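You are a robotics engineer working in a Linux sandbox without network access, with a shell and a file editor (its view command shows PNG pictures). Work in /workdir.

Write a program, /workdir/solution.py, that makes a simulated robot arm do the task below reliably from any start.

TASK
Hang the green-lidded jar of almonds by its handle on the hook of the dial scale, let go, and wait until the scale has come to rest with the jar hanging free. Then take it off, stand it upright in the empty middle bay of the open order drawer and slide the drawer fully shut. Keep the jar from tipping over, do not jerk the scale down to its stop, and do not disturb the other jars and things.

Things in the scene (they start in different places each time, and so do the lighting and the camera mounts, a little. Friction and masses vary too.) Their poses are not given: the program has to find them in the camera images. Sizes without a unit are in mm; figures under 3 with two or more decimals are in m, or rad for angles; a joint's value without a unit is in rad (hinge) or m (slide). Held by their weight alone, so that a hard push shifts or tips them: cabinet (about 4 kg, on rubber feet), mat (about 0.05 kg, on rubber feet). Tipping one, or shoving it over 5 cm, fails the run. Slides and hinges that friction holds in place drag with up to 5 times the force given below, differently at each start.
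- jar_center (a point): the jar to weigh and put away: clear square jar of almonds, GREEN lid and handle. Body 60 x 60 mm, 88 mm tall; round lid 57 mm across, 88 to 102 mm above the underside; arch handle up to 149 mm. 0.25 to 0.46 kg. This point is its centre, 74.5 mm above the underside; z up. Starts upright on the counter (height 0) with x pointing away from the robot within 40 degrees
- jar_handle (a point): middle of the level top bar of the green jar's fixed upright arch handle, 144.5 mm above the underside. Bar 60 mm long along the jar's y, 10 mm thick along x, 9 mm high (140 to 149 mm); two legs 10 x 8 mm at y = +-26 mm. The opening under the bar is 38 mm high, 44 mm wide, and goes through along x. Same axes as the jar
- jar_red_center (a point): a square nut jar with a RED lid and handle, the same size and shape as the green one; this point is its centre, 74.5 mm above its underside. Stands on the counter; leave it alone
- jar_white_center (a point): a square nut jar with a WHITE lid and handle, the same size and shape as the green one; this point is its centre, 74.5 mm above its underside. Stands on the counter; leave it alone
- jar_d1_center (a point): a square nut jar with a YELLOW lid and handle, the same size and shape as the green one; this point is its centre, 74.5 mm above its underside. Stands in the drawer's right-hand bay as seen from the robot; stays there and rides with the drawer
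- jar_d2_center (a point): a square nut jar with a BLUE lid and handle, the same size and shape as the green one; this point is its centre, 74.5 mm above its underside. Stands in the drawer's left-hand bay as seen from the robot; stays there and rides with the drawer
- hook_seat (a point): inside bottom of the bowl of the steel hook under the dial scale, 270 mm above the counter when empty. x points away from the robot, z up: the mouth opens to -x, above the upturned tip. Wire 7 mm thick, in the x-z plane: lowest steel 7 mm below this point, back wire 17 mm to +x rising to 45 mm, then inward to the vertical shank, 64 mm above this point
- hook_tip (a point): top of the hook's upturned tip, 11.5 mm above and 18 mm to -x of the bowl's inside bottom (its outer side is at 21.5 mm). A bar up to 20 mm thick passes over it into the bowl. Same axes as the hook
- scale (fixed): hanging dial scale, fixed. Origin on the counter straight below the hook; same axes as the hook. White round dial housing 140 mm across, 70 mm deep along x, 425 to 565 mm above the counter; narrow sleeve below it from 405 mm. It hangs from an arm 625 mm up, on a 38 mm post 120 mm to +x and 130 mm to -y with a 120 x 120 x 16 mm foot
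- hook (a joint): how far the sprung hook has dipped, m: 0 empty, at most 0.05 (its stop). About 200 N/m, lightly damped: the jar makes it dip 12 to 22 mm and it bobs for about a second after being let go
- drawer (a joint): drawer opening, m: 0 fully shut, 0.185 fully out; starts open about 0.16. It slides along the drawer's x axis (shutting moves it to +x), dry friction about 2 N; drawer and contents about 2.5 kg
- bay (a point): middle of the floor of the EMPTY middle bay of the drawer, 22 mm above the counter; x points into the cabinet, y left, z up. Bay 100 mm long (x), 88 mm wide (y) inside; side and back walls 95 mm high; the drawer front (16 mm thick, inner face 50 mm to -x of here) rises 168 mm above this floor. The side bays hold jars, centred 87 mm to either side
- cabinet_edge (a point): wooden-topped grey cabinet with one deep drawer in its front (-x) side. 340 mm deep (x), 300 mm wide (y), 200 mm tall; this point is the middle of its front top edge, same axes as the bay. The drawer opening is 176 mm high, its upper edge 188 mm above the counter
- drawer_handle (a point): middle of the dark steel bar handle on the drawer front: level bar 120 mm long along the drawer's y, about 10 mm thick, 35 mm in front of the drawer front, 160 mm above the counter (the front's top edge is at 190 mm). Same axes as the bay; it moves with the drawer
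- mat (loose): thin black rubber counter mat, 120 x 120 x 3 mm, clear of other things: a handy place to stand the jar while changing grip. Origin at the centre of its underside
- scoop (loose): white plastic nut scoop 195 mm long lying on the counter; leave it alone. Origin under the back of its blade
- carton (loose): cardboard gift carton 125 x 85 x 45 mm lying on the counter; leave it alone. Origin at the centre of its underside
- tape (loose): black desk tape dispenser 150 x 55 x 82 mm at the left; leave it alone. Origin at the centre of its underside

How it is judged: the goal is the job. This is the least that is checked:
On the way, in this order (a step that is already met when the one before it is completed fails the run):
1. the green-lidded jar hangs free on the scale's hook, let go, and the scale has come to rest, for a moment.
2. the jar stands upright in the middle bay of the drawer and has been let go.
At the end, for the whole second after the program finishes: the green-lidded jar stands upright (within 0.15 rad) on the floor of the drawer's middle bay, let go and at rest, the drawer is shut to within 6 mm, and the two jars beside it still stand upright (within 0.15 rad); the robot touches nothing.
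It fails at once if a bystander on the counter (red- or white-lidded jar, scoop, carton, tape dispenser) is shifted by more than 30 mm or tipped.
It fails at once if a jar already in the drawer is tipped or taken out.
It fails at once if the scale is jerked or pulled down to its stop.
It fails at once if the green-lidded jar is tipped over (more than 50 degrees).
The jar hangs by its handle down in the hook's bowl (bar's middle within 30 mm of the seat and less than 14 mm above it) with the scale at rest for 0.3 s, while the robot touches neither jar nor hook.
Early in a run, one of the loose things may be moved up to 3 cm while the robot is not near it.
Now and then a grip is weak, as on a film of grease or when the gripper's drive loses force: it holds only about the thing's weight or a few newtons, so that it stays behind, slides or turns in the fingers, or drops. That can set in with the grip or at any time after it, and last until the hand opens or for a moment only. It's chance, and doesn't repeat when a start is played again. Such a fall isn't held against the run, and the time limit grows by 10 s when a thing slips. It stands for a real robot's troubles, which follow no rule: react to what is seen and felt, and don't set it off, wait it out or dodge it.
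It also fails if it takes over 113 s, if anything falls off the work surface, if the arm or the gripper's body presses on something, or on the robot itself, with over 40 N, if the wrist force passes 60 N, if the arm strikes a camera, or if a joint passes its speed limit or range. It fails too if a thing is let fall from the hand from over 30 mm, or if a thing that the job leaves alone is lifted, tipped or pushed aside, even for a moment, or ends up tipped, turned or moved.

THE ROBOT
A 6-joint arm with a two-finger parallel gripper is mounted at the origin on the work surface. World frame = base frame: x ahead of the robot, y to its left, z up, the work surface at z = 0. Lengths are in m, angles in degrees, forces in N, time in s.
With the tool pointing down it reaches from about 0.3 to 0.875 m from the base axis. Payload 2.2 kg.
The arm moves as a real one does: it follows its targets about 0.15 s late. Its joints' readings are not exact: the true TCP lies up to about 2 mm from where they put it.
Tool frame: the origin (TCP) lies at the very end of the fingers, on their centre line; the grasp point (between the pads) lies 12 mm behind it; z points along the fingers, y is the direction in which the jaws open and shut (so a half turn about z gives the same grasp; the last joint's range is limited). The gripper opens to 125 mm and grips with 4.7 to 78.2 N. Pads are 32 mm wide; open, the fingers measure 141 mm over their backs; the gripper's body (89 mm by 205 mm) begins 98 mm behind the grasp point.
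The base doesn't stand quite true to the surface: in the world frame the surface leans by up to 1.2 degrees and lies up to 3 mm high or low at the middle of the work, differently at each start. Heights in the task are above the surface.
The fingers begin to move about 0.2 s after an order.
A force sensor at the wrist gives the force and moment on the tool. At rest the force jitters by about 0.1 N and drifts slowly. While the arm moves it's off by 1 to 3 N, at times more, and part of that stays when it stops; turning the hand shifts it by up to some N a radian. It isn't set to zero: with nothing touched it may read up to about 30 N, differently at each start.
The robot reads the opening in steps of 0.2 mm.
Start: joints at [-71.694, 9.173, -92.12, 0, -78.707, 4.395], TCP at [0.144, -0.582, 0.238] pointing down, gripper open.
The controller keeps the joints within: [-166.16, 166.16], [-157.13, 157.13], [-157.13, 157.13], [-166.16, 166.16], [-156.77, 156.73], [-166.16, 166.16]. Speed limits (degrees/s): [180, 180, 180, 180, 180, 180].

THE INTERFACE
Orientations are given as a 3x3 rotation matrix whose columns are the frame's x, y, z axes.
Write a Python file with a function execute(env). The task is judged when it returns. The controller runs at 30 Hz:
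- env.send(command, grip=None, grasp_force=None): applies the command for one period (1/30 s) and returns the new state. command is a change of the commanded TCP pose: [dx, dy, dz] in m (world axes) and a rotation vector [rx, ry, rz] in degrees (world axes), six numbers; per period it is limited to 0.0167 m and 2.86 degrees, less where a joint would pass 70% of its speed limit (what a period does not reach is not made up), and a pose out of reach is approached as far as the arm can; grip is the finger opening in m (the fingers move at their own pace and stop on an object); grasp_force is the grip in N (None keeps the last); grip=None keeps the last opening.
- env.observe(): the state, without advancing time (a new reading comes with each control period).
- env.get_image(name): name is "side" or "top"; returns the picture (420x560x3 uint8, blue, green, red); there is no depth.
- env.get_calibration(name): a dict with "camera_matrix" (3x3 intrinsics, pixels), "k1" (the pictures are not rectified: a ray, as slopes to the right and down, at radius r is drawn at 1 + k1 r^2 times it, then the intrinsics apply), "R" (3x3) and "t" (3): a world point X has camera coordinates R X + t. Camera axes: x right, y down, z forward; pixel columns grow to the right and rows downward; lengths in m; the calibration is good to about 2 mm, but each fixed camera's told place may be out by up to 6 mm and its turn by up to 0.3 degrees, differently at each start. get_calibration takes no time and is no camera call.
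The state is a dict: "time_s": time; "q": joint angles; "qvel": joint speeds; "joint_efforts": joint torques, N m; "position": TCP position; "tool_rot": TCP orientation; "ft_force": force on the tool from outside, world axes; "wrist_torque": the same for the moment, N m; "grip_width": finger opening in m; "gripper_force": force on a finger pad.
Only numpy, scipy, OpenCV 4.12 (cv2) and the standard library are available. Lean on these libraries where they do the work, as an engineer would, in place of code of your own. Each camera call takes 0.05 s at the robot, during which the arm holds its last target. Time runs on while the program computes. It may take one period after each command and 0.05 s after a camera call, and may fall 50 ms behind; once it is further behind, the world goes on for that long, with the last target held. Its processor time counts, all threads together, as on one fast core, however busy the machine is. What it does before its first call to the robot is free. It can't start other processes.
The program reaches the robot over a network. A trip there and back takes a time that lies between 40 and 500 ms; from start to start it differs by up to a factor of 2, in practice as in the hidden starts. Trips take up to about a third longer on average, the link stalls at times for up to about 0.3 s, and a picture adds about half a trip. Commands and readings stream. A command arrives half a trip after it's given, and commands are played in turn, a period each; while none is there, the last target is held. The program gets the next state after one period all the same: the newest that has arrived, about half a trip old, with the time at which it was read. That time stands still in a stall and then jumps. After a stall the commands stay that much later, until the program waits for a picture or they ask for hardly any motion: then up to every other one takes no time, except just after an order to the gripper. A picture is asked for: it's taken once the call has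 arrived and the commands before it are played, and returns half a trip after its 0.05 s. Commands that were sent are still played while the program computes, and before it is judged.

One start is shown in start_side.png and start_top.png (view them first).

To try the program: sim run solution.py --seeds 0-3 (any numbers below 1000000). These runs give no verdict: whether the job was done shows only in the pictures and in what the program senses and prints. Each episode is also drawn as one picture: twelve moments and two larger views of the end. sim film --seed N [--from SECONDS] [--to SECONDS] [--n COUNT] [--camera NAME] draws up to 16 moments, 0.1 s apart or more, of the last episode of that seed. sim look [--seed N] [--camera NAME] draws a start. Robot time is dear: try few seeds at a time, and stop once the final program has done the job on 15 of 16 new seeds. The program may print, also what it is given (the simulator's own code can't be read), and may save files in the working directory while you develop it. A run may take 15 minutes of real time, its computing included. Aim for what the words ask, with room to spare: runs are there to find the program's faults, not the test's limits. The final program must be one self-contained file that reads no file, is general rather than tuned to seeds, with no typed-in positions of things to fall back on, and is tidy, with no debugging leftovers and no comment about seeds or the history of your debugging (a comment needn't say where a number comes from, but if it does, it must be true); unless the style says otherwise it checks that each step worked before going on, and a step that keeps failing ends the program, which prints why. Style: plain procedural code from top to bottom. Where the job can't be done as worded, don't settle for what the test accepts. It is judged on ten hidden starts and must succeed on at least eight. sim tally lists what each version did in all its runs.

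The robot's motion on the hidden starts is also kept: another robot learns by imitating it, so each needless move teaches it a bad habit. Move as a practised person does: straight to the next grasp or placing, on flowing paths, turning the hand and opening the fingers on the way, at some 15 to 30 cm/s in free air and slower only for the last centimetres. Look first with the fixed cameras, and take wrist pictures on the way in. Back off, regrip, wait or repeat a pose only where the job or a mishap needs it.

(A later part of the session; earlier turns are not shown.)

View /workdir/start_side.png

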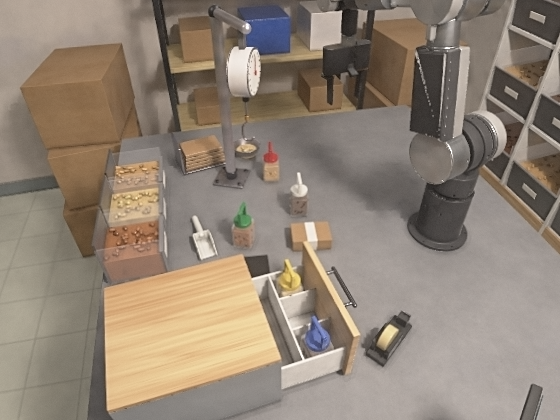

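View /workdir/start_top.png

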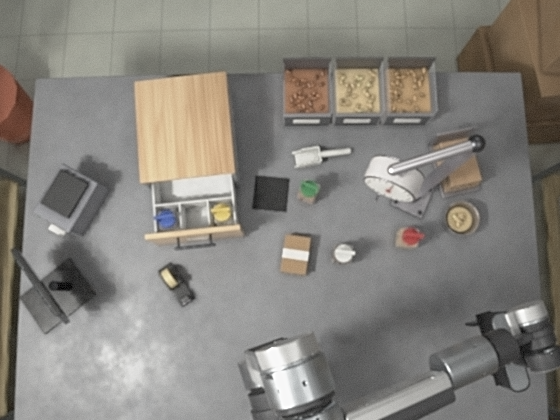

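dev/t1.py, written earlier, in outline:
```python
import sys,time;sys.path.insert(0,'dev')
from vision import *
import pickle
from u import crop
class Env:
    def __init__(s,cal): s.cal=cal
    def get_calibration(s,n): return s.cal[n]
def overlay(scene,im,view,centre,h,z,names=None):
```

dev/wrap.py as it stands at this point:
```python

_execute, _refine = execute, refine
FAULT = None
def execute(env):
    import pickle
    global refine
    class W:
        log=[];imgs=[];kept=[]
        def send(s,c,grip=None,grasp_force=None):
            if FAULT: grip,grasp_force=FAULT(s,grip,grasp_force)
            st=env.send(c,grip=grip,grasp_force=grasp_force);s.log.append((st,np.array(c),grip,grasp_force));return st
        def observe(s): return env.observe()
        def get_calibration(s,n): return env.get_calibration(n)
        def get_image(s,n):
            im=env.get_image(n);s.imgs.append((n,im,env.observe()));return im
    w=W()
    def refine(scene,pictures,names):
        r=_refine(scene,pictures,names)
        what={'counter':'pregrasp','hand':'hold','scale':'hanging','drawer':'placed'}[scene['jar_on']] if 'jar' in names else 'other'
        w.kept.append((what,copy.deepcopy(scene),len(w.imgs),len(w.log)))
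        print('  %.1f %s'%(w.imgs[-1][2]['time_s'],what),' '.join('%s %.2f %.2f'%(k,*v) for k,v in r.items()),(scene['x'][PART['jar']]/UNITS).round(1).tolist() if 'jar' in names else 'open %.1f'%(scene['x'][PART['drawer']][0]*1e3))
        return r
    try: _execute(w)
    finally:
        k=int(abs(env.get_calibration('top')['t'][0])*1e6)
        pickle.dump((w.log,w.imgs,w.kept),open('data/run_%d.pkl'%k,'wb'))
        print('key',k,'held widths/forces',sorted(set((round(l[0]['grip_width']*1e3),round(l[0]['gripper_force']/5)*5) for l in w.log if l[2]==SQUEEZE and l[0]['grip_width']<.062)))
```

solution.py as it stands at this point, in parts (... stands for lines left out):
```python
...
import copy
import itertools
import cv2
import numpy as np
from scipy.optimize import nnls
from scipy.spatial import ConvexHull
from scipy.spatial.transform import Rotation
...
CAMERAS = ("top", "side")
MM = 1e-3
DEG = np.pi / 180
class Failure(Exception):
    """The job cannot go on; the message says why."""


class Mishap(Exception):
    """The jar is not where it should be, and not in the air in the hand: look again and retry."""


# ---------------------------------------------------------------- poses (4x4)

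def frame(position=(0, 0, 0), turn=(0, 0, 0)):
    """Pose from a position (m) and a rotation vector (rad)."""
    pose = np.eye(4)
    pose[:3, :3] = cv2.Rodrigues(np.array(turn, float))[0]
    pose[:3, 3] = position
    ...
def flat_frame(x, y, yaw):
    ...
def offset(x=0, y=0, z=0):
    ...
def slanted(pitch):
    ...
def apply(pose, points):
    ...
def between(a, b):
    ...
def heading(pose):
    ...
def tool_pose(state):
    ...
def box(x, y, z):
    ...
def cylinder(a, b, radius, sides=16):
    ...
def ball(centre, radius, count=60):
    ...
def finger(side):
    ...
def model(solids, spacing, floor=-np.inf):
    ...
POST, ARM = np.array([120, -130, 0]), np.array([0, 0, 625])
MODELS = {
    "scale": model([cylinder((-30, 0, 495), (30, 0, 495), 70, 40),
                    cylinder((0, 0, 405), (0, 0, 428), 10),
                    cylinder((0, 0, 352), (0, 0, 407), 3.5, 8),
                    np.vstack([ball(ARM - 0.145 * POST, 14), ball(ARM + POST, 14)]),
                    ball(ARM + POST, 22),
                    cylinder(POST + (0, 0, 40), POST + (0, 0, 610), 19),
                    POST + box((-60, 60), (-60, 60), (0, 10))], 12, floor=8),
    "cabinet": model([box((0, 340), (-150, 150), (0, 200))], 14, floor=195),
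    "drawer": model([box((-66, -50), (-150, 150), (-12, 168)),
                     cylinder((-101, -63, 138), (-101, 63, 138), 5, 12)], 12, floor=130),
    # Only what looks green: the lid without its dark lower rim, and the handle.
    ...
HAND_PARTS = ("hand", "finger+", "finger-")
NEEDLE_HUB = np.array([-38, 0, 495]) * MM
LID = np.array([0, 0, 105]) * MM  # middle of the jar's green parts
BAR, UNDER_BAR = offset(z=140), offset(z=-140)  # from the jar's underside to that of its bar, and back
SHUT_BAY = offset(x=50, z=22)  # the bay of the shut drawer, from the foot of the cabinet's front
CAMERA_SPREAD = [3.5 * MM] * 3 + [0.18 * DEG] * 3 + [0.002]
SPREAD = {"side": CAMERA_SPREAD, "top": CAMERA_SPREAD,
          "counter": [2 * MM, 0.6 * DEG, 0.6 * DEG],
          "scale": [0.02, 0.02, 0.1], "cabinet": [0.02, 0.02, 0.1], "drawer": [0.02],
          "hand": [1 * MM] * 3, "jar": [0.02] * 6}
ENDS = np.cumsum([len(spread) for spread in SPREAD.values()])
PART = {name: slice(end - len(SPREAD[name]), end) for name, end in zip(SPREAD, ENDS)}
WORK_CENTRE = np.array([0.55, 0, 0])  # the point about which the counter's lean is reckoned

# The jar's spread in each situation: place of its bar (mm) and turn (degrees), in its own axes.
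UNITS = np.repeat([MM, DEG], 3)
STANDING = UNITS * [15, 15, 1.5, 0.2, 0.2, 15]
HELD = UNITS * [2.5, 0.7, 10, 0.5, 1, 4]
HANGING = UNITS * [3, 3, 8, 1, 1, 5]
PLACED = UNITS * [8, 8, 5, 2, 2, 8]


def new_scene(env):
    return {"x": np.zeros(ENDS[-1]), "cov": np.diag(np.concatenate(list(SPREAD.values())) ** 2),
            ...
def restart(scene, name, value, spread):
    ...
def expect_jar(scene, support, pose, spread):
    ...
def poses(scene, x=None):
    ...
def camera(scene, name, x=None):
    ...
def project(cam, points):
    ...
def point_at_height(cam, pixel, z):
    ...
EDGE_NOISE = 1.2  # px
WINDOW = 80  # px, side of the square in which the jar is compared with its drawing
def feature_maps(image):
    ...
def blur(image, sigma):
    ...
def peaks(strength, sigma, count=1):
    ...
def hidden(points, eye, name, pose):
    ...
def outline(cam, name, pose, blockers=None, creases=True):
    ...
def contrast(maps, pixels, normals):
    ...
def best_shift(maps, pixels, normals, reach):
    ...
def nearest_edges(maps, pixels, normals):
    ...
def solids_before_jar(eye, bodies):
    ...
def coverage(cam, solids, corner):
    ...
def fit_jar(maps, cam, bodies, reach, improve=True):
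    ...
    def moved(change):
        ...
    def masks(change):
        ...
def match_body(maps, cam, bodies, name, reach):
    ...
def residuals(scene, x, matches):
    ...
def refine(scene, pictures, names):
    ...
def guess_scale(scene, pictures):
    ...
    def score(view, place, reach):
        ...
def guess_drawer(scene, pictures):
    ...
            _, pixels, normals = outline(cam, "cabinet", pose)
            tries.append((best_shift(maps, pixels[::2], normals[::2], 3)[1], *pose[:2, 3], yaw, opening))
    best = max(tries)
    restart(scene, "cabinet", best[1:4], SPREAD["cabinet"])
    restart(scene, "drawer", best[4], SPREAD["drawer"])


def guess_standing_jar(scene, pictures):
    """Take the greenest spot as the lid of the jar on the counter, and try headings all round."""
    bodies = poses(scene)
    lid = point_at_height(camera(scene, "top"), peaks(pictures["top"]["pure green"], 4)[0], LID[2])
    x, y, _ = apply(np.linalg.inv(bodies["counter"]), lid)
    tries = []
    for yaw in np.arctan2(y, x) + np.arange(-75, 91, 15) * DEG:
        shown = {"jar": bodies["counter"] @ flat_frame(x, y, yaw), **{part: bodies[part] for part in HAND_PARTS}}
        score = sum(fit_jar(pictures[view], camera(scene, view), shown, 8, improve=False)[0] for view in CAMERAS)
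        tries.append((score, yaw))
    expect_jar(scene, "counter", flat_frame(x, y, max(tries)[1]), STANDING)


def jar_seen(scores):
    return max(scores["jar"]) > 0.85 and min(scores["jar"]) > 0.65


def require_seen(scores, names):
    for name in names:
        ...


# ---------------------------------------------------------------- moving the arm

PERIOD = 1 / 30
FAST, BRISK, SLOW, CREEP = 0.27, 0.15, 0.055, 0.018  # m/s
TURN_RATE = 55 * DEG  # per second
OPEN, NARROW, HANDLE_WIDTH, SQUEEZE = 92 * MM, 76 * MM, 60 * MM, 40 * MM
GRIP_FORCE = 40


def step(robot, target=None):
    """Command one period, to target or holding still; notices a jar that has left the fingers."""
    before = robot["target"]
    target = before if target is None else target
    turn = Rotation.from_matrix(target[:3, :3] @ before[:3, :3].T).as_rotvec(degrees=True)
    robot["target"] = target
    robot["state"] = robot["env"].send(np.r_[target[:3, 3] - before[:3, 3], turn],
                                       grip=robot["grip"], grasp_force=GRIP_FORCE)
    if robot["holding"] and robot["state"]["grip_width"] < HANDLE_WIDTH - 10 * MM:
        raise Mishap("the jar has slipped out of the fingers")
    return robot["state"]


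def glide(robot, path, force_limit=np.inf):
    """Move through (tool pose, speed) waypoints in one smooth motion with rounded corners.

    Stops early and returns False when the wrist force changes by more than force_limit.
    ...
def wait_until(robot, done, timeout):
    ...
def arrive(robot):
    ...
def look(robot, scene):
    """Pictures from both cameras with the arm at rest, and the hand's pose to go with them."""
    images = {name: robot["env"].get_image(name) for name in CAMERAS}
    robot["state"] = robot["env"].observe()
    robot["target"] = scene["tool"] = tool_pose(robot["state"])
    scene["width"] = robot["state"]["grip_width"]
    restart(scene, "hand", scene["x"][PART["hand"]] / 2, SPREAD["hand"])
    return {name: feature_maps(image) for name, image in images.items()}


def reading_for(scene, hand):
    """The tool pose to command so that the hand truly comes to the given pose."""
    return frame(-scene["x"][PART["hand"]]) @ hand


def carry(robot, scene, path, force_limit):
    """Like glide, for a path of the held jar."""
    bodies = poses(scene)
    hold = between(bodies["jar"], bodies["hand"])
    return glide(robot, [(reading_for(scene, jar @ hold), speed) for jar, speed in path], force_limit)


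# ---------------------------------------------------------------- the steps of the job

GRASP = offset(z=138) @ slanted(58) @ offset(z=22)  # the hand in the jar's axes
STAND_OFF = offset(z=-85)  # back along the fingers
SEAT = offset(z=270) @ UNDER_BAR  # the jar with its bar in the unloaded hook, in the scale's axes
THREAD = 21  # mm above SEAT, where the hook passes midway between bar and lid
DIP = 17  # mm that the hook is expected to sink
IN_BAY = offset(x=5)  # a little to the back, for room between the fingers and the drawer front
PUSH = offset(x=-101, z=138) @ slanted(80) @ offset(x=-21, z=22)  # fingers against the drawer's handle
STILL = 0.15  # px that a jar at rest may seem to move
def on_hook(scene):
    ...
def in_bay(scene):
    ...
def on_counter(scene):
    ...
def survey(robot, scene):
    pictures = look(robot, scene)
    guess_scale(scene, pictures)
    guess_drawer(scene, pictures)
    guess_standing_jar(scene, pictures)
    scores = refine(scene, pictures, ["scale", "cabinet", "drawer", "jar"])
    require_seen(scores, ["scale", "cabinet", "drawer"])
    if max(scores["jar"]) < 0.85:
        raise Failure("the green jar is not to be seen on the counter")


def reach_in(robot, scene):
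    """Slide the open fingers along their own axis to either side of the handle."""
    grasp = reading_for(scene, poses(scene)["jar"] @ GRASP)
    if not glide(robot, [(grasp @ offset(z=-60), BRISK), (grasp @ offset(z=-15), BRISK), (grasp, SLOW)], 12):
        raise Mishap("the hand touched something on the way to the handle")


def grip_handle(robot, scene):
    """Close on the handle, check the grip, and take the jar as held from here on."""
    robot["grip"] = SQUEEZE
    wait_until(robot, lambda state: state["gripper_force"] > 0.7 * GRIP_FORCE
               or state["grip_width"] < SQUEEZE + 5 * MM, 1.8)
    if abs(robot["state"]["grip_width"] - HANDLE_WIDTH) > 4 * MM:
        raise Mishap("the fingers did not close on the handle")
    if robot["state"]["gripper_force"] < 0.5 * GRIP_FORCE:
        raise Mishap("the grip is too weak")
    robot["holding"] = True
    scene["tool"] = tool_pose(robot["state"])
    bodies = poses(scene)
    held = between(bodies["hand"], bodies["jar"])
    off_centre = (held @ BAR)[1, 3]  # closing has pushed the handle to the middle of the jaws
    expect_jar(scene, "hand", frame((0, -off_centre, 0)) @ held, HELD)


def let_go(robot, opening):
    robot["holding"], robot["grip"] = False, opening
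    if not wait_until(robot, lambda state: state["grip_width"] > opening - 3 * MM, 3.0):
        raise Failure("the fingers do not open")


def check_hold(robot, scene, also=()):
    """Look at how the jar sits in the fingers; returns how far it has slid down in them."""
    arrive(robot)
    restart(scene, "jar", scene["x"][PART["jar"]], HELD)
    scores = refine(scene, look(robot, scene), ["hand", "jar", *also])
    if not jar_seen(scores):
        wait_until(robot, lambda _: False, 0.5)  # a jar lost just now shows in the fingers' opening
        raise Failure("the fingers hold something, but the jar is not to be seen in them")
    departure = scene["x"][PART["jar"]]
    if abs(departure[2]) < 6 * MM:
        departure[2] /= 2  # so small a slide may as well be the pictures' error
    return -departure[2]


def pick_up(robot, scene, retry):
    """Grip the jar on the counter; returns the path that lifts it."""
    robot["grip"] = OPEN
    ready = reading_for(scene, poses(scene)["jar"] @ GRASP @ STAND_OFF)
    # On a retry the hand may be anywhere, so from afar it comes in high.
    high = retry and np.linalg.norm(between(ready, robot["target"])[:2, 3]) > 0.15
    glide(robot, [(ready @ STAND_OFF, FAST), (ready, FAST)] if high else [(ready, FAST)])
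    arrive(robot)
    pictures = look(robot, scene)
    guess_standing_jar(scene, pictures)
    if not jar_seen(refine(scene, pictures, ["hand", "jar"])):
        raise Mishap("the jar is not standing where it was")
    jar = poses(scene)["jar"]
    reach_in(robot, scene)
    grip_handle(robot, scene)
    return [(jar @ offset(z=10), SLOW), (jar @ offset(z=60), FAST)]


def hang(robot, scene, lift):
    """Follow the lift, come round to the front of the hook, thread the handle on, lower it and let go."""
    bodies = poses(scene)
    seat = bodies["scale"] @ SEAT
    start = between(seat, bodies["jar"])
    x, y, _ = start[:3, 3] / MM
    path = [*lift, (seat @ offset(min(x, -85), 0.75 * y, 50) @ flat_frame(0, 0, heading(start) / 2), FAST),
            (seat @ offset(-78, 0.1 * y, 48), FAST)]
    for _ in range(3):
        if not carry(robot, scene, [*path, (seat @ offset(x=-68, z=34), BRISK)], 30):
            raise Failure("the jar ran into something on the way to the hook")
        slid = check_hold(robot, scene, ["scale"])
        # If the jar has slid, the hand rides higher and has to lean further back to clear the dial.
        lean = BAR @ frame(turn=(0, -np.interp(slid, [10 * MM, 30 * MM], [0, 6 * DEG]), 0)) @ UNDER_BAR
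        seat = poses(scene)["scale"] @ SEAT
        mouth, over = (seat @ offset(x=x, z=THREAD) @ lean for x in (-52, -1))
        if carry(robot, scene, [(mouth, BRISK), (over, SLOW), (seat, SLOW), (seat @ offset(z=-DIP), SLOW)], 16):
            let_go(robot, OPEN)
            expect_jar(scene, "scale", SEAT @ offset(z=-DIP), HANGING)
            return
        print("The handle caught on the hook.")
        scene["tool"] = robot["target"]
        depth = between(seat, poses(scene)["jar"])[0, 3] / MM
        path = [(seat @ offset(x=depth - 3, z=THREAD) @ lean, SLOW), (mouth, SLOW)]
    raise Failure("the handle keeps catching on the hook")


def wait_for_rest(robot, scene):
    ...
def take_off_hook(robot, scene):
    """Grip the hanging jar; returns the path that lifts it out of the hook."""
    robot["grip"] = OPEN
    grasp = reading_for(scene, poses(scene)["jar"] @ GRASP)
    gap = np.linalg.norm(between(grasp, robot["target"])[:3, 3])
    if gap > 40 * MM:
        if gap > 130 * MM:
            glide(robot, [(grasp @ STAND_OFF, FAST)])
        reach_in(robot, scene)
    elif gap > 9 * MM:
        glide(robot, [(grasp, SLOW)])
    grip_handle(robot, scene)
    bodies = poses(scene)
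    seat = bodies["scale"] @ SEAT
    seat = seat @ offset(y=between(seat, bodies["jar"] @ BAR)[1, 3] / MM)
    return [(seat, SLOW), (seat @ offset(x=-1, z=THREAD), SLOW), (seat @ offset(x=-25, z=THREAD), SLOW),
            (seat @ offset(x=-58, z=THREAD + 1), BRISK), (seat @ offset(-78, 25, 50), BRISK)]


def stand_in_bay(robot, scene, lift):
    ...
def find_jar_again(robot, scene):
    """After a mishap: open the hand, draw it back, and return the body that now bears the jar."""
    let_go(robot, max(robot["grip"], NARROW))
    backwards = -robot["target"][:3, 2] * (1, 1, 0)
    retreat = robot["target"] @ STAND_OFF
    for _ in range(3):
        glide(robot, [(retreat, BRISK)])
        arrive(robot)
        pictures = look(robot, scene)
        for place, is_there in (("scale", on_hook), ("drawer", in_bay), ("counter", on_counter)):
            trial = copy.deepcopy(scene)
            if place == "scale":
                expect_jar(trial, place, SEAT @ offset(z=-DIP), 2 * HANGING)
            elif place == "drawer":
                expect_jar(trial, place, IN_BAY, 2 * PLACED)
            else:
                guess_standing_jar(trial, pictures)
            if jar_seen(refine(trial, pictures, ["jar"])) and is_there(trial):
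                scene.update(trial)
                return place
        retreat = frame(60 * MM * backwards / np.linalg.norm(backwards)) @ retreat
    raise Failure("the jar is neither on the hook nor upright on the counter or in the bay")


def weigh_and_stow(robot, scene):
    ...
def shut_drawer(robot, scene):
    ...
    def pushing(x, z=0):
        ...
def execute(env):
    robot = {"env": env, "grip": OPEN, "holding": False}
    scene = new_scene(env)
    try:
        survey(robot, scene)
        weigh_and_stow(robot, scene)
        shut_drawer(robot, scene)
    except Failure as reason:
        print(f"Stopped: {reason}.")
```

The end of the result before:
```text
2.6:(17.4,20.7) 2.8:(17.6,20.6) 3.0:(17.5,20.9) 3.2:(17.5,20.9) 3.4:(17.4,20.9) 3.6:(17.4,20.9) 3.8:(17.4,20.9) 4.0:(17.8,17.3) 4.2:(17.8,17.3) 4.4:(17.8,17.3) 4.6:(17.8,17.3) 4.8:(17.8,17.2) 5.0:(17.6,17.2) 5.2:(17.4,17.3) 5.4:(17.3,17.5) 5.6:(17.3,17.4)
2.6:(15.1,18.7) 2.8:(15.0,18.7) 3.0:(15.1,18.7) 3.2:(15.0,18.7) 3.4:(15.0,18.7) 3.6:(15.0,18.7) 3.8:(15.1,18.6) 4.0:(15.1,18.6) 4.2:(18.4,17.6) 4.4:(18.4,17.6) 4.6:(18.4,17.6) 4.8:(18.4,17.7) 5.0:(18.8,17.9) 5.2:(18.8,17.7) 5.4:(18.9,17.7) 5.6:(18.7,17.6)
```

```bash
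cd /workdir; export OMP_NUM_THREADS=1 OPENBLAS_NUM_THREADS=1; python3 - <<'E'
s=open('solution.py').read()
def rep(a,b):
    global s
    assert s.count(a)==1,a
    s=s.replace(a,b)
a=s.index('def guess_standing_jar');b=s.index('def jar_seen')
s=s[:a]+'''def guess_standing_jar(scene, pictures, yaw=None):
    """Take the greenest spot as the lid of the jar on the counter; without a yaw, try headings all round."""
    bodies = poses(scene)
    lid = point_at_height(camera(scene, "top"), peaks(pictures["top"]["pure green"], 4)[0], LID[2])
    x, y, _ = apply(np.linalg.inv(bodies["counter"]), lid)
    if yaw is None:
        turns = np.arange(-80, 91, 10) * DEG
        scores = np.zeros(len(turns))
        for view in CAMERAS:
            maps, cam = pictures[view], camera(scene, view)
            shown = {part: bodies[part] for part in HAND_PARTS}
            shown["jar"] = radial = bodies["counter"] @ flat_frame(x, y, np.arctan2(y, x))
            for reach in (10, 0):
                shown["jar"] = fit_jar(maps, cam, shown, reach)[1]
            centred = frame(shown["jar"][:3, 3] - radial[:3, 3]) @ radial
            scores += [fit_jar(maps, cam, {**shown, "jar": centred @ flat_frame(0, 0, turn)}, 0, improve=False)[0]
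                       for turn in turns]
        yaw = np.arctan2(y, x) + turns[scores.argmax()]
    expect_jar(scene, "counter", flat_frame(x, y, yaw), STANDING)


'''+s[b:]
rep('STANDING = UNITS * [15, 15, 1.5, 0.2, 0.2, 15]','STANDING = UNITS * [15, 15, 1.5, 0.2, 0.2, 8]')
rep('HELD = UNITS * [2.5,','HELD = UNITS * [4,')
rep('''    guess_standing_jar(scene, pictures)
    if not jar_seen(refine(scene, pictures, ["hand"''','''    guess_standing_jar(scene, pictures, heading(poses(scene)["jar"]))
    if not jar_seen(refine(scene, pictures, ["hand"''')
rep('STAND_OFF = offset(z=-85)  # back along the fingers','STAND_OFF = offset(z=-58)  # back along the fingers, until their tips are just above the handle')
rep('[(grasp @ offset(z=-60), BRISK), (grasp @ offset(z=-15)','[(grasp @ STAND_OFF, BRISK), (grasp @ offset(z=-15)')
rep('''    # On a retry the hand may be anywhere, so from afar it comes in high.
    high = retry and np.linalg.norm(between(ready, robot["target"])[:2, 3]) > 0.15
    glide(robot, [(ready @ STAND_OFF, FAST), (ready, FAST)] if high else [(ready, FAST)])
''','''    # From afar the hand stays above the other jars until it is close; after a mishap, above the drawer too.
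    far = np.linalg.norm(between(ready, robot["target"])[:2, 3]) > 0.12
    above = ready @ offset(z=-110 if retry else -45)
    glide(robot, [(above, FAST), (ready, BRISK)] if far else [(ready, FAST)])
''')
rep('retreat = robot["target"] @ STAND_OFF','retreat = robot["target"] @ offset(z=-70)')
rep('if gap > 130 * MM:','if gap > 110 * MM:')
rep('min(x, -85), 0.75','min(x, -90), 0.75');rep('offset(-78, 0.1 * y, 48)','offset(-85, 0.1 * y, 48)');rep('offset(x=-68, z=34)','offset(x=-75, z=34)')
rep('''# ---------------------------------------------------------------- poses (4x4)''','''class WeakGrip(Exception):
    """The grip has gone weak while the jar is still above the place it was taken from."""


# ---------------------------------------------------------------- poses (4x4)''')
rep('GRIP_FORCE = 40\n','GRIP_FORCE, WEAK_FORCE = 40, 27  # N\n')
rep('''notices a jar that has left the fingers."""''','''notices a slipping or lost jar."""''')
rep('''        raise Mishap("the jar has slipped out of the fingers")
''','''        raise Mishap("the jar has slipped out of the fingers")
    if robot["gripped_at"] is not None:
        lifted = target[:3, 3] - robot["gripped_at"][:3, 3]
        if np.hypot(*lifted[:2]) > 7 * MM or lifted[2] > 70 * MM:
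            robot["gripped_at"] = None
        elif robot["state"]["gripper_force"] < WEAK_FORCE:
            raise WeakGrip
''')
a=s.index('def carry(');b=s.index('# ---------------------------------------------------------------- the steps')
s=s[:a]+'''def close_fingers(robot):
    robot["grip"] = SQUEEZE
    wait_until(robot, lambda state: state["gripper_force"] > 3 or state["grip_width"] < SQUEEZE + 5 * MM, 2.5)
    wait_until(robot, lambda state: state["gripper_force"] > WEAK_FORCE, 0.6)
    if abs(robot["state"]["grip_width"] - HANDLE_WIDTH) > 4 * MM:
        raise Mishap("the fingers did not close on the handle")
    robot["holding"], robot["gripped_at"] = True, robot["target"]


def let_go(robot, opening):
    robot["holding"], robot["gripped_at"], robot["grip"] = False, None, opening
    if not wait_until(robot, lambda state: state["grip_width"] > opening - 3 * MM, 3.0):
        raise Failure("the fingers do not open")


def carry(robot, scene, path, force_limit):
    """Like glide, for a path of the held jar. If the grip is weak at lift-off, put the jar back and grip afresh."""
    bodies = poses(scene)
    hold = between(bodies["jar"], bodies["hand"])
    path = [(reading_for(scene, jar @ hold), speed) for jar, speed in path]
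    for _ in range(4):
        try:
            return glide(robot, path, force_limit)
        except WeakGrip:
            print("The grip is weak: gripping afresh.")
            start, robot["gripped_at"] = robot["gripped_at"], None
            glide(robot, [(start, SLOW)], 14)
            let_go(robot, NARROW)
            glide(robot, [(start, SLOW)])
            close_fingers(robot)
    let_go(robot, NARROW)
    raise Failure("the grip stays weak")


'''+s[b:]
a=s.index('    robot["grip"] = SQUEEZE\n    wait_until(robot, lambda state: state["gripper_force"] > 0.7');b=s.index('    scene["tool"] = tool_pose(robot["state"])\n    bodies = poses(scene)\n    held')
s=s[:a]+'    close_fingers(robot)\n'+s[b:]
a=s.rindex('def let_go');b=s.index('def check_hold');s=s[:a]+s[b:]
rep('"holding": False}','"holding": False, "gripped_at": None}')
open('solution.py','w').write(s)
E
cp solution.py dev/vision.py; python3 - <<'E'
import sys,glob;sys.path.insert(0,'dev')
from t1 import *
for k in range(16):
    sc,im,r,t,x0=start(k);print(k,round(heading(poses(sc)['jar'])/DEG,1),round(sc['x'][-1]/DEG,1),t*1e3)
E
cat solution.py dev/wrap.py > dev/run.py; sim run dev/run.py --seeds 6,10
```

```text
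0 -14.5 3.4 [298.3  41.8 119.4 294. ]
1 -25.7 -4.7 [267.4  41.7 115.4 287.4]
2 -29.2 -0.4 [270.   44.6 116.9 292.9]
3 -29.1 3.2 [300.8  41.4 114.7 294.7]
4 -22.3 0.4 [283.6  41.8 117.1 293.9]
5 -12.2 -4.7 [289.2  41.  115.1 288.2]
6 -26.3 -3.5 [285.9  39.6 114.1 286.3]
7 -18.6 -0.8 [296.7  42.8 112.8 280.1]
8 -17.3 3.2 [269.6  42.3 112.  287.5]
9 -9.4 -1.6 [271.6  42.7 114.4 291. ]
10 -22.1 0.4 [242.4  39.9 111.1 280.7]
11 -10.0 0.1 [289.   41.5 107.9 287.8]
12 -19.2 1.5 [237.8  26.6  81.4 216. ]
13 -5.2 -3.8 [283.1  41.8  81.9 255.9]
14 -25.6 -2.5 [203.5  34.8 100.5 254.4]
15 -26.0 1.3 [232.6  34.7  87.4 219.8]
seed 6: ran (32.53 s, 1.32 s of it while the program computed)
  peaks (forces smoothed over 0.04 s; joint_speed as a share of its limit): {'wrist_N': 10.79, 'joint_speed': 0.3}
  printed:
      0.6 pregrasp scale 0.48 0.58 cabinet 0.64 0.81 drawer 0.57 0.76 jar 0.99 0.99 [2.0, 1.9, -0.4, 0.0, 0.0, -3.6]
      4.1 pregrasp hand 0.61 0.64 jar 1.00 0.99 [3.5, -0.7, 0.4, 0.0, 0.0, 0.0]
      8.9 hold hand 0.63 0.68 jar 0.99 0.97 scale 0.47 0.60 [20.0, 0.5, 2.1, 0.1, -0.4, -1.0]
      12.5 other cabinet 0.64 0.81 drawer 0.55 0.72 open 169.6
      14.4 hanging hand 0.66 0.65 jar 0.98 0.96 [2.0, -1.2, 5.6, -0.1, -0.2, -1.4]
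    The jar hangs free and the scale is at rest.
      21.6 hold hand 0.55 0.64 jar 0.99 0.96 [-0.8, -0.6, 1.6, -0.1, -0.1, 0.3]
      24.7 placed hand 0.47 0.62 jar 0.99 0.97 [0.0, 0.8, 2.0, 0.3, 0.0, 1.4]
    The jar stands in the middle bay.
      31.1 other drawer 0.52 0.65 open -0.5
    The drawer is shut.
    key 42291 held widths/forces [(59, 40), (60, 40)]
seed 10: ran (30.76 s, 1.23 s of it while the program computed)
  peaks (forces smoothed over 0.04 s; joint_speed as a share of its limit): {'wrist_N': 11.33, 'joint_speed': 0.35}
  printed:
      0.4 pregrasp scale 0.43 0.56 cabinet 0.63 0.75 drawer 0.54 0.72 jar 0.99 0.99 [-2.0, 0.6, 0.1, 0.0, -0.0, 0.4]
      4.1 pregrasp hand 0.52 0.57 jar 0.99 0.99 [4.3, -0.6, 0.7, -0.0, 0.0, 1.3]
      8.6 hold hand 0.58 0.59 jar 1.00 0.97 scale 0.44 0.55 [12.6, -0.1, 1.0, 0.0, -0.5, 2.4]
      11.9 other cabinet 0.64 0.75 drawer 0.55 0.72 open 160.4
      14.1 hanging hand 0.68 0.57 jar 0.98 0.98 [-0.5, 1.3, 1.3, 0.1, -0.1, 5.7]
    The jar hangs free and the scale is at rest.
      20.6 hold hand 0.57 0.63 jar 0.98 0.96 [-0.6, -0.4, 1.0, -0.1, -0.1, -4.2]
      23.5 placed hand 0.54 0.56 jar 0.98 0.99 [-0.7, -1.2, -0.3, 0.4, -0.1, -0.9]
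    The jar stands in the middle bay.
      29.3 other drawer 0.51 0.61 open -0.5
    The drawer is shut.
    key 47401 held widths/forces [(60, 10), (60, 35), (60, 40)]
seed 6 drawn, picture: /workdir/pics/film_32_6.png
seed 10 drawn, picture: /workdir/pics/film_32_10.png
2 run
```

```bash
cd /workdir; cat > dev/track.py <<'E'
import cv2,numpy as np,sys,subprocess
seed,a,b=sys.argv[1:4]
f=subprocess.run(['sim','film','--seed',seed,'--from',a,'--to',b,'--n','16','--camera','top'],capture_output=True,text=True).stdout.split()[-1]
im=cv2.imread(f).astype('f4');o=[]
for i in range(16):
    t=im[i//4*225:i//4*225+225,i%4*300:i%4*300+300][70:160,120:250];g=np.maximum(t[...,1]-np.maximum(t[...,0],t[...,2])-10,0);v,u=np.mgrid[:90,:130]
    o.append('%.1f:(%.1f,%.1f)'%(float(a)+(float(b)-float(a))/15*i,(g*u).sum()/g.sum(),(g*v).sum()/g.sum()))
print(seed,*o)
E
python3 dev/track.py 6 3.5 5.0; python3 dev/track.py 10 3.5 5.0; for s in 0 1 2 3 4 5 7 8 9; do python3 dev/track.py $s 0.5 5.0; done; python3 - <<'E'
import pickle,glob,numpy as np
for f in glob.glob('data/run_*')+glob.glob('data/old/run_*'):
    log,imgs,kept=pickle.load(open(f,'rb'));print(f,[round(i[2]['time_s'],2) for i in imgs[:4]],log[0][0]['time_s'])
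E
```

```text
6 3.5:(92.2,61.2) 3.6:(92.2,61.2) 3.7:(92.2,61.2) 3.8:(92.2,61.2) 3.9:(92.2,61.2) 4.0:(92.6,57.1) 4.1:(92.6,57.2) 4.2:(92.6,57.2) 4.3:(92.6,57.2) 4.4:(92.6,57.2) 4.5:(92.6,57.2) 4.6:(92.6,57.2) 4.7:(92.7,57.1) 4.8:(92.7,57.1) 4.9:(92.6,57.1) 5.0:(92.5,57.1)
10 3.5:(89.8,59.0) 3.6:(89.8,59.0) 3.7:(89.8,59.0) 3.8:(89.8,59.0) 3.9:(89.8,59.0) 4.0:(89.8,59.0) 4.1:(93.4,57.8) 4.2:(93.4,57.8) 4.3:(93.4,57.8) 4.4:(93.4,57.8) 4.5:(93.4,57.8) 4.6:(93.4,57.8) 4.7:(93.4,57.8) 4.8:(93.3,57.8) 4.9:(93.3,57.7) 5.0:(93.6,57.8)
0 0.5:(20.5,29.6) 0.8:(20.5,29.6) 1.1:(20.5,29.6) 1.4:(20.5,29.6) 1.7:(20.5,29.6) 2.0:(20.5,29.6) 2.3:(20.5,29.6) 2.6:(20.5,29.6) 2.9:(20.5,29.6) 3.2:(20.5,29.6) 3.5:(20.5,29.6) 3.8:(23.3,29.3) 4.1:(23.1,29.5) 4.4:(23.4,29.6) 4.7:(23.3,29.7) 5.0:(23.3,29.7)
1 0.5:(91.9,57.6) 0.8:(91.9,57.6) 1.1:(92.1,57.6) 1.4:(92.0,57.5) 1.7:(92.0,57.5) 2.0:(92.2,57.5) 2.3:(92.1,57.4) 2.6:(92.2,57.4) 2.9:(92.4,57.4) 3.2:(92.9,54.3) 3.5:(92.9,54.3) 3.8:(92.9,54.3) 4.1:(93.0,54.3) 4.4:(93.0,54.3) 4.7:(92.9,54.3) 5.0:(93.1,54.5)
2 0.5:(40.4,33.3) 0.8:(40.4,33.3) 1.1:(40.4,33.3) 1.4:(40.4,33.2) 1.7:(40.4,33.2) 2.0:(38.9,31.1) 2.3:(38.9,31.0) 2.6:(38.9,31.1) 2.9:(38.9,31.1) 3.2:(38.9,31.1) 3.5:(38.9,31.1) 3.8:(38.8,31.1) 4.1:(38.9,31.1) 4.4:(38.9,31.1) 4.7:(38.9,31.1) 5.0:(38.9,31.1)
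3 0.5:(95.2,57.5) 0.8:(95.2,57.5) 1.1:(95.2,57.5) 1.4:(95.2,57.5) 1.7:(95.2,57.5) 2.0:(95.2,57.6) 2.3:(95.3,57.5) 2.6:(95.4,57.3) 2.9:(96.4,54.4) 3.2:(96.4,54.4) 3.5:(96.4,54.4) 3.8:(96.4,54.4) 4.1:(96.4,54.4) 4.4:(96.4,54.4) 4.7:(96.4,54.4) 5.0:(96.5,54.4)
4 0.5:(93.6,61.2) 0.8:(93.6,61.2) 1.1:(93.6,61.2) 1.4:(93.8,61.2) 1.7:(93.8,61.1) 2.0:(93.6,61.2) 2.3:(93.7,61.3) 2.6:(94.0,61.5) 2.9:(94.0,61.5) 3.2:(94.0,61.5) 3.5:(94.7,58.6) 3.8:(94.7,58.7) 4.1:(94.7,58.7) 4.4:(94.7,58.7) 4.7:(94.6,58.6) 5.0:(94.6,58.5)
5 0.5:(20.4,29.5) 0.8:(20.4,29.5) 1.1:(20.4,29.5) 1.4:(20.4,29.5) 1.7:(20.4,29.5) 2.0:(20.4,29.5) 2.3:(20.4,29.5) 2.6:(20.4,29.5) 2.9:(20.4,29.5) 3.2:(20.4,29.5) 3.5:(20.4,29.6) 3.8:(20.4,29.5) 4.1:(20.4,29.5) 4.4:(20.2,29.5) 4.7:(20.2,29.8) 5.0:(18.5,32.4)
7 0.5:(24.6,29.2) 0.8:(24.6,29.2) 1.1:(24.6,29.2) 1.4:(24.6,29.2) 1.7:(24.6,29.2) 2.0:(24.6,29.2) 2.3:(24.6,29.2) 2.6:(24.6,29.2) 2.9:(24.6,29.2) 3.2:(24.6,29.2) 3.5:(24.6,29.2) 3.8:(24.6,29.2) 4.1:(25.7,31.3) 4.4:(25.9,31.3) 4.7:(25.7,31.4) 5.0:(25.7,31.3)
8 0.5:(41.5,35.4) 0.8:(41.5,35.4) 1.1:(41.5,35.4) 1.4:(41.5,35.4) 1.7:(41.5,35.4) 2.0:(41.5,35.4) 2.3:(40.9,32.9) 2.6:(41.0,32.9) 2.9:(41.0,32.9) 3.2:(41.0,32.9) 3.5:(41.0,33.0) 3.8:(40.9,33.0) 4.1:(40.9,32.9) 4.4:(41.2,32.8) 4.7:(41.2,32.9) 5.0:(41.2,33.0)
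9 0.5:(21.3,30.3) 0.8:(21.3,30.3) 1.1:(21.3,30.3) 1.4:(21.3,30.3) 1.7:(21.3,30.3) 2.0:(21.3,30.3) 2.3:(20.1,27.6) 2.6:(20.1,27.6) 2.9:(20.1,27.6) 3.2:(20.1,27.6) 3.5:(20.1,27.6) 3.8:(20.1,27.6) 4.1:(20.1,27.6) 4.4:(20.0,27.6) 4.7:(20.0,27.6) 5.0:(20.0,27.6)
data/run_54289.pkl [0.28, 0.66, 5.29, 5.66] 1.1083
data/run_20050.pkl [0.24, 0.6, 5.6, 5.94] 0.975
data/run_47401.pkl [0.18, 0.43, 3.89, 4.14] 0.7417
data/run_22618.pkl [0.2, 0.47, 5.82, 6.1] 1.225
data/run_8109.pkl [0.19, 0.44, 5.47, 5.74] 0.9083
data/run_42291.pkl [0.25, 0.61, 3.73, 4.09] 1.0917
data/old/run_17599.pkl [0.2, 0.46, 3.73, 3.97] 0.8333
data/old/run_26518.pkl [0.17, 0.41, 4.87, 5.1] 0.7167
data/old/run_18837.pkl [0.28, 0.63, 3.93, 4.32] 0.9083
data/old/run_1275.pkl [0.17, 0.41, 3.63, 3.87] 0.725
data/old/run_40353.pkl [0.19, 0.47, 4.96, 5.23] 0.7667
```

```bash
cd /workdir; python3 - <<'E'
s=open('solution.py').read()
def rep(a,b):
    global s
    assert s.count(a)==1,a
    s=s.replace(a,b)
rep('OPEN, NARROW, HANDLE_WIDTH, SQUEEZE = 92 * MM,','WIDE, OPEN, NARROW, HANDLE_WIDTH, SQUEEZE = 124 * MM, 92 * MM,')
rep('offset(z=-58)  # back','offset(z=-64)  # back')
a=s.index('def pick_up');b=s.index('def hang(')
s=s[:a]+'''def roomy_opening(scene):
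    """As wide as the cabinet allows, so that the fingers also clear a jar that is moved at the last moment."""
    bodies = poses(scene)
    room = abs(between(bodies["cabinet"], bodies["jar"])[1, 3]) - 150 * MM
    return np.clip(2 * (room - 25 * MM), OPEN, WIDE)


def jar_has_moved(robot, scene):
    """One glance from above: does the jar no longer stand where it was last seen?"""
    maps = feature_maps(robot["env"].get_image("top"))
    scene["tool"] = tool_pose(robot["env"].observe())
    bodies = {name: pose for name, pose in poses(scene).items() if name in MODELS}
    score, pose = fit_jar(maps, camera(scene, "top"), bodies, 14)
    return score < 0.8 or np.linalg.norm(between(bodies["jar"], pose)[:2, 3]) > 6 * MM


def pick_up(robot, scene, retry):
    """Grip the jar on the counter; returns the path that lifts it."""
    robot["grip"] = roomy_opening(scene)
    ready = reading_for(scene, poses(scene)["jar"] @ GRASP @ STAND_OFF)
    # From afar the hand stays above the other jars until it is close; after a mishap, above the drawer too.
    far = np.linalg.norm(between(ready, robot["target"])[:2, 3]) > 0.12
    above = ready @ offset(z=-110 if retry else -40)
    glide(robot, [(above, FAST), (ready, BRISK)] if far else [(ready, FAST)])
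    arrive(robot)
    pictures = look(robot, scene)
    guess_standing_jar(scene, pictures, heading(poses(scene)["jar"]))
    if not jar_seen(refine(scene, pictures, ["hand", "jar"])):
        raise Mishap("the jar is not standing where it was")
    robot["grip"] = min(robot["grip"], roomy_opening(scene))
    reach_in(robot, scene)
    if jar_has_moved(robot, scene):
        print("The jar has been moved.")
        restart(scene, "jar", scene["x"][PART["jar"]], STANDING * [2, 2, 1, 1, 1, 0.3])
        if not jar_seen(refine(scene, look(robot, scene), ["jar"])):
            raise Mishap("the jar is hidden by the hand")
        glide(robot, [(reading_for(scene, poses(scene)["jar"] @ GRASP), SLOW)])
    jar = poses(scene)["jar"]
    grip_handle(robot, scene)
    return [(jar @ offset(z=10), SLOW), (jar @ offset(z=60), FAST)]


'''+s[b:]
rep('robot = {"env": env, "grip": OPEN,','robot = {"env": env, "grip": WIDE,')
open('solution.py','w').write(s)
s=open('dev/wrap.py').read()
s=s.replace("    try: _execute(w)","""    global fit_jar
    _fit=fit_jar
    def fit_jar(maps,cam,bodies,reach,improve=True):
        r=_fit(maps,cam,bodies,reach,improve)
        if reach==14: print('  glance %.2f'%r[0],(between(bodies['jar'],r[1])[:2,3]*1e3).round(1))
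        return r
    try: _execute(w)""")
open('dev/wrap.py','w').write(s)
E
cp solution.py dev/vision.py; cat solution.py dev/wrap.py > dev/run.py; sim run dev/run.py --seeds 6,10,11,12,13,14,15
```

```text
seed 6: ran (33.87 s, 1.47 s of it while the program computed)
  peaks (forces smoothed over 0.04 s; joint_speed as a share of its limit): {'wrist_N': 9.76, 'joint_speed': 0.3}
  printed:
      0.6 pregrasp scale 0.48 0.58 cabinet 0.64 0.81 drawer 0.57 0.76 jar 0.99 0.99 [2.0, 1.9, -0.4, 0.0, 0.0, -3.6]
      4.1 pregrasp hand 0.62 0.64 jar 0.99 0.99 [3.6, -0.9, 0.4, 0.0, 0.0, 0.2]
      glance 0.99 [20.7  9.7]
    The jar has been moved.
      6.4 pregrasp jar 0.99 0.97 [25.3, 8.1, 0.9, 0.0, 0.0, -0.0]
      11.1 hold hand 0.63 0.72 jar 0.99 0.98 scale 0.47 0.60 [-0.3, -0.4, 1.2, -0.0, -0.2, 0.2]
      14.8 other cabinet 0.64 0.81 drawer 0.55 0.72 open 169.7
      16.7 hanging hand 0.64 0.67 jar 0.97 0.99 [2.6, -0.5, 4.5, 0.1, -0.2, -0.9]
    The jar hangs free and the scale is at rest.
      23.0 hold hand 0.55 0.65 jar 0.99 0.97 [-2.9, -0.3, 2.4, -0.1, -0.0, -0.9]
      26.1 placed hand 0.48 0.62 jar 0.99 0.98 [0.2, -0.2, 1.8, 0.4, 0.1, 2.2]
    The jar stands in the middle bay.
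      32.4 other drawer 0.52 0.65 open -0.5
    The drawer is shut.
    key 42291 held widths/forces [(60, 40)]
seed 10: ran (31.94 s, 1.45 s of it while the program computed)
  peaks (forces smoothed over 0.04 s; joint_speed as a share of its limit): {'wrist_N': 11.33, 'joint_speed': 0.37}
  printed:
      0.4 pregrasp scale 0.43 0.56 cabinet 0.63 0.75 drawer 0.54 0.72 jar 0.99 0.99 [-2.0, 0.6, 0.1, 0.0, -0.0, 0.4]
      4.3 pregrasp hand 0.54 0.58 jar 0.99 0.99 [4.6, -1.9, 0.4, -0.0, 0.0, 1.9]
      glance 0.99 [ 11.1 -16.6]
    The jar has been moved.
      6.3 pregrasp jar 0.99 0.97 [17.0, -18.5, -0.1, -0.0, 0.0, 3.3]
      10.6 hold hand 0.60 0.60 jar 0.99 0.98 scale 0.45 0.55 [0.4, -0.3, 1.7, 0.0, -0.4, -0.1]
      14.0 other cabinet 0.64 0.75 drawer 0.55 0.72 open 160.3
      15.9 hanging hand 0.65 0.60 jar 0.99 0.99 [-0.6, 1.1, 0.6, 0.1, -0.3, 1.0]
    The jar hangs free and the scale is at rest.
      21.8 hold hand 0.57 0.62 jar 0.98 0.96 [0.2, -0.3, 1.7, -0.1, -0.1, -2.0]
      24.7 placed hand 0.52 0.57 jar 0.98 0.98 [-1.1, 0.5, 0.9, 0.2, 0.1, 0.3]
    The jar stands in the middle bay.
      30.5 other drawer 0.51 0.60 open -0.5
    The drawer is shut.
    key 47401 held widths/forces [(60, 20), (60, 40)]
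seed 11: ran (34.83 s, 1.29 s of it while the program computed)
  peaks (forces smoothed over 0.04 s; joint_speed as a share of its limit): {'wrist_N': 11.56, 'joint_speed': 0.32}
  printed:
      0.7 pregrasp scale 0.56 0.56 cabinet 0.69 0.76 drawer 0.57 0.63 jar 0.99 0.99 [11.0, 2.2, 0.3, -0.0, -0.0, 0.2]
      5.4 pregrasp hand 0.69 0.69 jar 0.99 0.99 [-2.9, 0.0, 0.7, 0.0, -0.0, 3.1]
      glance 0.98 [-1.5  0.7]
      11.0 hold hand 0.63 0.60 jar 0.98 0.98 scale 0.54 0.56 [-1.1, 0.1, 1.8, 0.0, -0.4, -3.6]
      14.8 other cabinet 0.72 0.77 drawer 0.58 0.66 open 152.5
      17.5 hanging hand 0.70 0.63 jar 0.98 0.91 [2.0, -2.7, 0.9, -0.1, -0.1, 2.8]
    The jar hangs free and the scale is at rest.
      24.1 hold hand 0.57 0.62 jar 0.98 0.97 [-0.5, -0.1, 3.2, -0.0, -0.1, 0.8]
      27.3 placed hand 0.55 0.58 jar 0.99 0.99 [0.3, 1.2, 0.1, 0.3, 0.0, -2.6]
    The jar stands in the middle bay.
      33.4 other drawer 0.61 0.67 open -0.6
    The drawer is shut.
    key 4071 held widths/forces [(60, 40)]
seed 12: ran (30.62 s, 1.38 s of it while the program computed)
  peaks (forces smoothed over 0.04 s; joint_speed as a share of its limit): {'wrist_N': 12.57, 'joint_speed': 0.31}
  printed:
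      0.4 pregrasp scale 0.67 0.66 cabinet 0.52 0.71 drawer 0.58 0.68 jar 0.99 0.99 [-0.4, -0.7, 0.1, 0.0, -0.0, 1.6]
      4.4 pregrasp hand 0.64 0.67 jar 0.99 0.99 [-3.2, -4.8, -0.7, 0.0, 0.0, 1.4]
      glance 0.98 [-0.3 -0.3]
      9.1 hold hand 0.66 0.65 jar 1.00 0.98 scale 0.67 0.66 [-0.3, -0.0, -0.5, 0.0, -0.2, -0.6]
      12.5 other cabinet 0.53 0.71 drawer 0.59 0.68 open 157.2
      14.5 hanging hand 0.64 0.66 jar 1.00 0.96 [1.0, -0.2, -0.8, 0.0, -0.2, 3.0]
    The jar hangs free and the scale is at rest.
      20.6 hold hand 0.49 0.69 jar 0.99 0.98 [-0.6, -0.2, 1.5, 0.0, 0.0, -3.1]
      23.4 placed hand 0.47 0.64 jar 0.99 0.98 [0.8, -0.6, 3.4, 0.3, -0.2, -1.3]
    The jar stands in the middle bay.
      29.2 other drawer 0.44 0.63 open -0.3
    The drawer is shut.
    key 29889 held widths/forces [(60, 40)]
seed 13: ran (32.59 s, 1.43 s of it while the program computed)
  peaks (forces smoothed over 0.04 s; joint_speed as a share of its limit): {'wrist_N': 13.97, 'joint_speed': 0.37}
  printed:
      0.5 pregrasp scale 0.48 0.54 cabinet 0.62 0.69 drawer 0.64 0.73 jar 0.99 1.00 [-3.3, -5.3, -0.4, -0.0, 0.0, -3.8]
      4.6 pregrasp hand 0.51 0.61 jar 0.99 0.99 [-4.5, 0.2, 0.0, -0.0, 0.0, -1.1]
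      glance 0.97 [-0.7 -1.4]
      9.8 hold hand 0.54 0.57 jar 0.99 0.98 scale 0.49 0.54 [-1.2, -0.4, 0.3, -0.0, -0.5, 3.5]
      13.3 other cabinet 0.63 0.69 drawer 0.65 0.73 open 151.8
      15.9 hanging hand 0.56 0.56 jar 0.98 0.98 [-1.4, 1.7, -0.7, 0.1, -0.3, 0.4]
    The jar hangs free and the scale is at rest.
      22.3 hold hand 0.55 0.59 jar 0.99 0.98 [1.2, -0.4, 1.2, -0.1, -0.1, -1.6]
      25.3 placed hand 0.56 0.61 jar 0.99 0.99 [0.8, 0.0, 1.2, 0.5, -0.2, -1.6]
    The jar stands in the middle bay.
      31.2 other drawer 0.51 0.71 open 0.0
    The drawer is shut.
    key 11076 held widths/forces [(60, 0), (60, 10), (60, 40)]
seed 14: ran (31.82 s, 1.27 s of it while the program computed)
  peaks (forces smoothed over 0.04 s; joint_speed as a share of its limit): {'wrist_N': 10.8, 'joint_speed': 0.26}
  printed:
      0.6 pregrasp scale 0.62 0.57 cabinet 0.56 0.72 drawer 0.48 0.64 jar 0.99 0.99 [4.9, -3.8, -0.6, 0.0, -0.0, -2.4]
      4.5 pregrasp hand 0.55 0.60 jar 0.99 0.99 [1.3, 3.5, -0.6, 0.0, 0.0, -0.8]
      glance 0.99 [-1.7 -0.2]
      9.7 hold hand 0.63 0.66 jar 0.99 0.98 scale 0.63 0.58 [-2.1, -0.1, -0.1, 0.0, -0.4, 1.4]
      13.3 other cabinet 0.57 0.72 drawer 0.48 0.63 open 162.6
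      15.0 hanging hand 0.61 0.59 jar 0.99 0.98 [1.4, 0.7, -1.3, 0.1, -0.2, 0.8]
    The jar hangs free and the scale is at rest.
      21.2 hold hand 0.45 0.64 jar 1.00 0.98 [-0.1, -0.1, 1.1, -0.0, 0.0, -1.6]
      24.3 placed hand 0.47 0.63 jar 1.00 0.99 [1.1, -1.0, 2.4, 0.4, -0.2, -0.3]
    The jar stands in the middle bay.
      30.4 other drawer 0.38 0.66 open 0.0
    The drawer is shut.
    key 40143 held widths/forces [(60, 40)]
seed 15: ran (34.24 s, 1.47 s of it while the program computed)
  peaks (forces smoothed over 0.04 s; joint_speed as a share of its limit): {'wrist_N': 16.07, 'joint_speed': 0.31}
  printed:
      0.5 pregrasp scale 0.63 0.58 cabinet 0.57 0.69 drawer 0.50 0.68 jar 0.99 0.99 [-1.0, -1.6, 1.2, -0.0, 0.0, 1.1]
      6.1 pregrasp hand 0.54 0.59 jar 0.99 0.99 [2.0, 0.7, 1.7, 0.0, 0.0, 1.7]
      glance 0.98 [-0.7  0.3]
      11.8 hold hand 0.57 0.67 jar 0.97 0.98 scale 0.64 0.59 [0.3, -0.1, -1.1, -0.0, 0.1, 2.5]
      15.5 other cabinet 0.58 0.67 drawer 0.52 0.69 open 161.9
      17.7 hanging hand 0.64 0.63 jar 0.98 0.97 [1.8, -0.6, 4.2, 0.1, -0.2, -2.3]
    The jar hangs free and the scale is at rest.
      23.9 hold hand 0.49 0.67 jar 0.99 0.97 [-2.0, -0.3, 0.9, -0.1, -0.0, -0.9]
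      26.9 placed hand 0.47 0.63 jar 0.99 0.98 [0.4, 0.8, 2.6, 0.2, -0.2, -0.9]
    The jar stands in the middle bay.
      32.8 other drawer 0.40 0.56 open 0.5
    The drawer is shut.
    key 12288 held widths/forces [(60, 0), (60, 40)]
seed 6 drawn, picture: /workdir/pics/film_39_6.png
seed 10 drawn, picture: /workdir/pics/film_39_10.png
seed 11 drawn, picture: /workdir/pics/film_39_11.png
seed 12 drawn, picture: /workdir/pics/film_39_12.png
seed 13 drawn, picture: /workdir/pics/film_39_13.png
seed 14 drawn, picture: /workdir/pics/film_39_14.png
seed 15 drawn, picture: /workdir/pics/film_39_15.png
7 run
```

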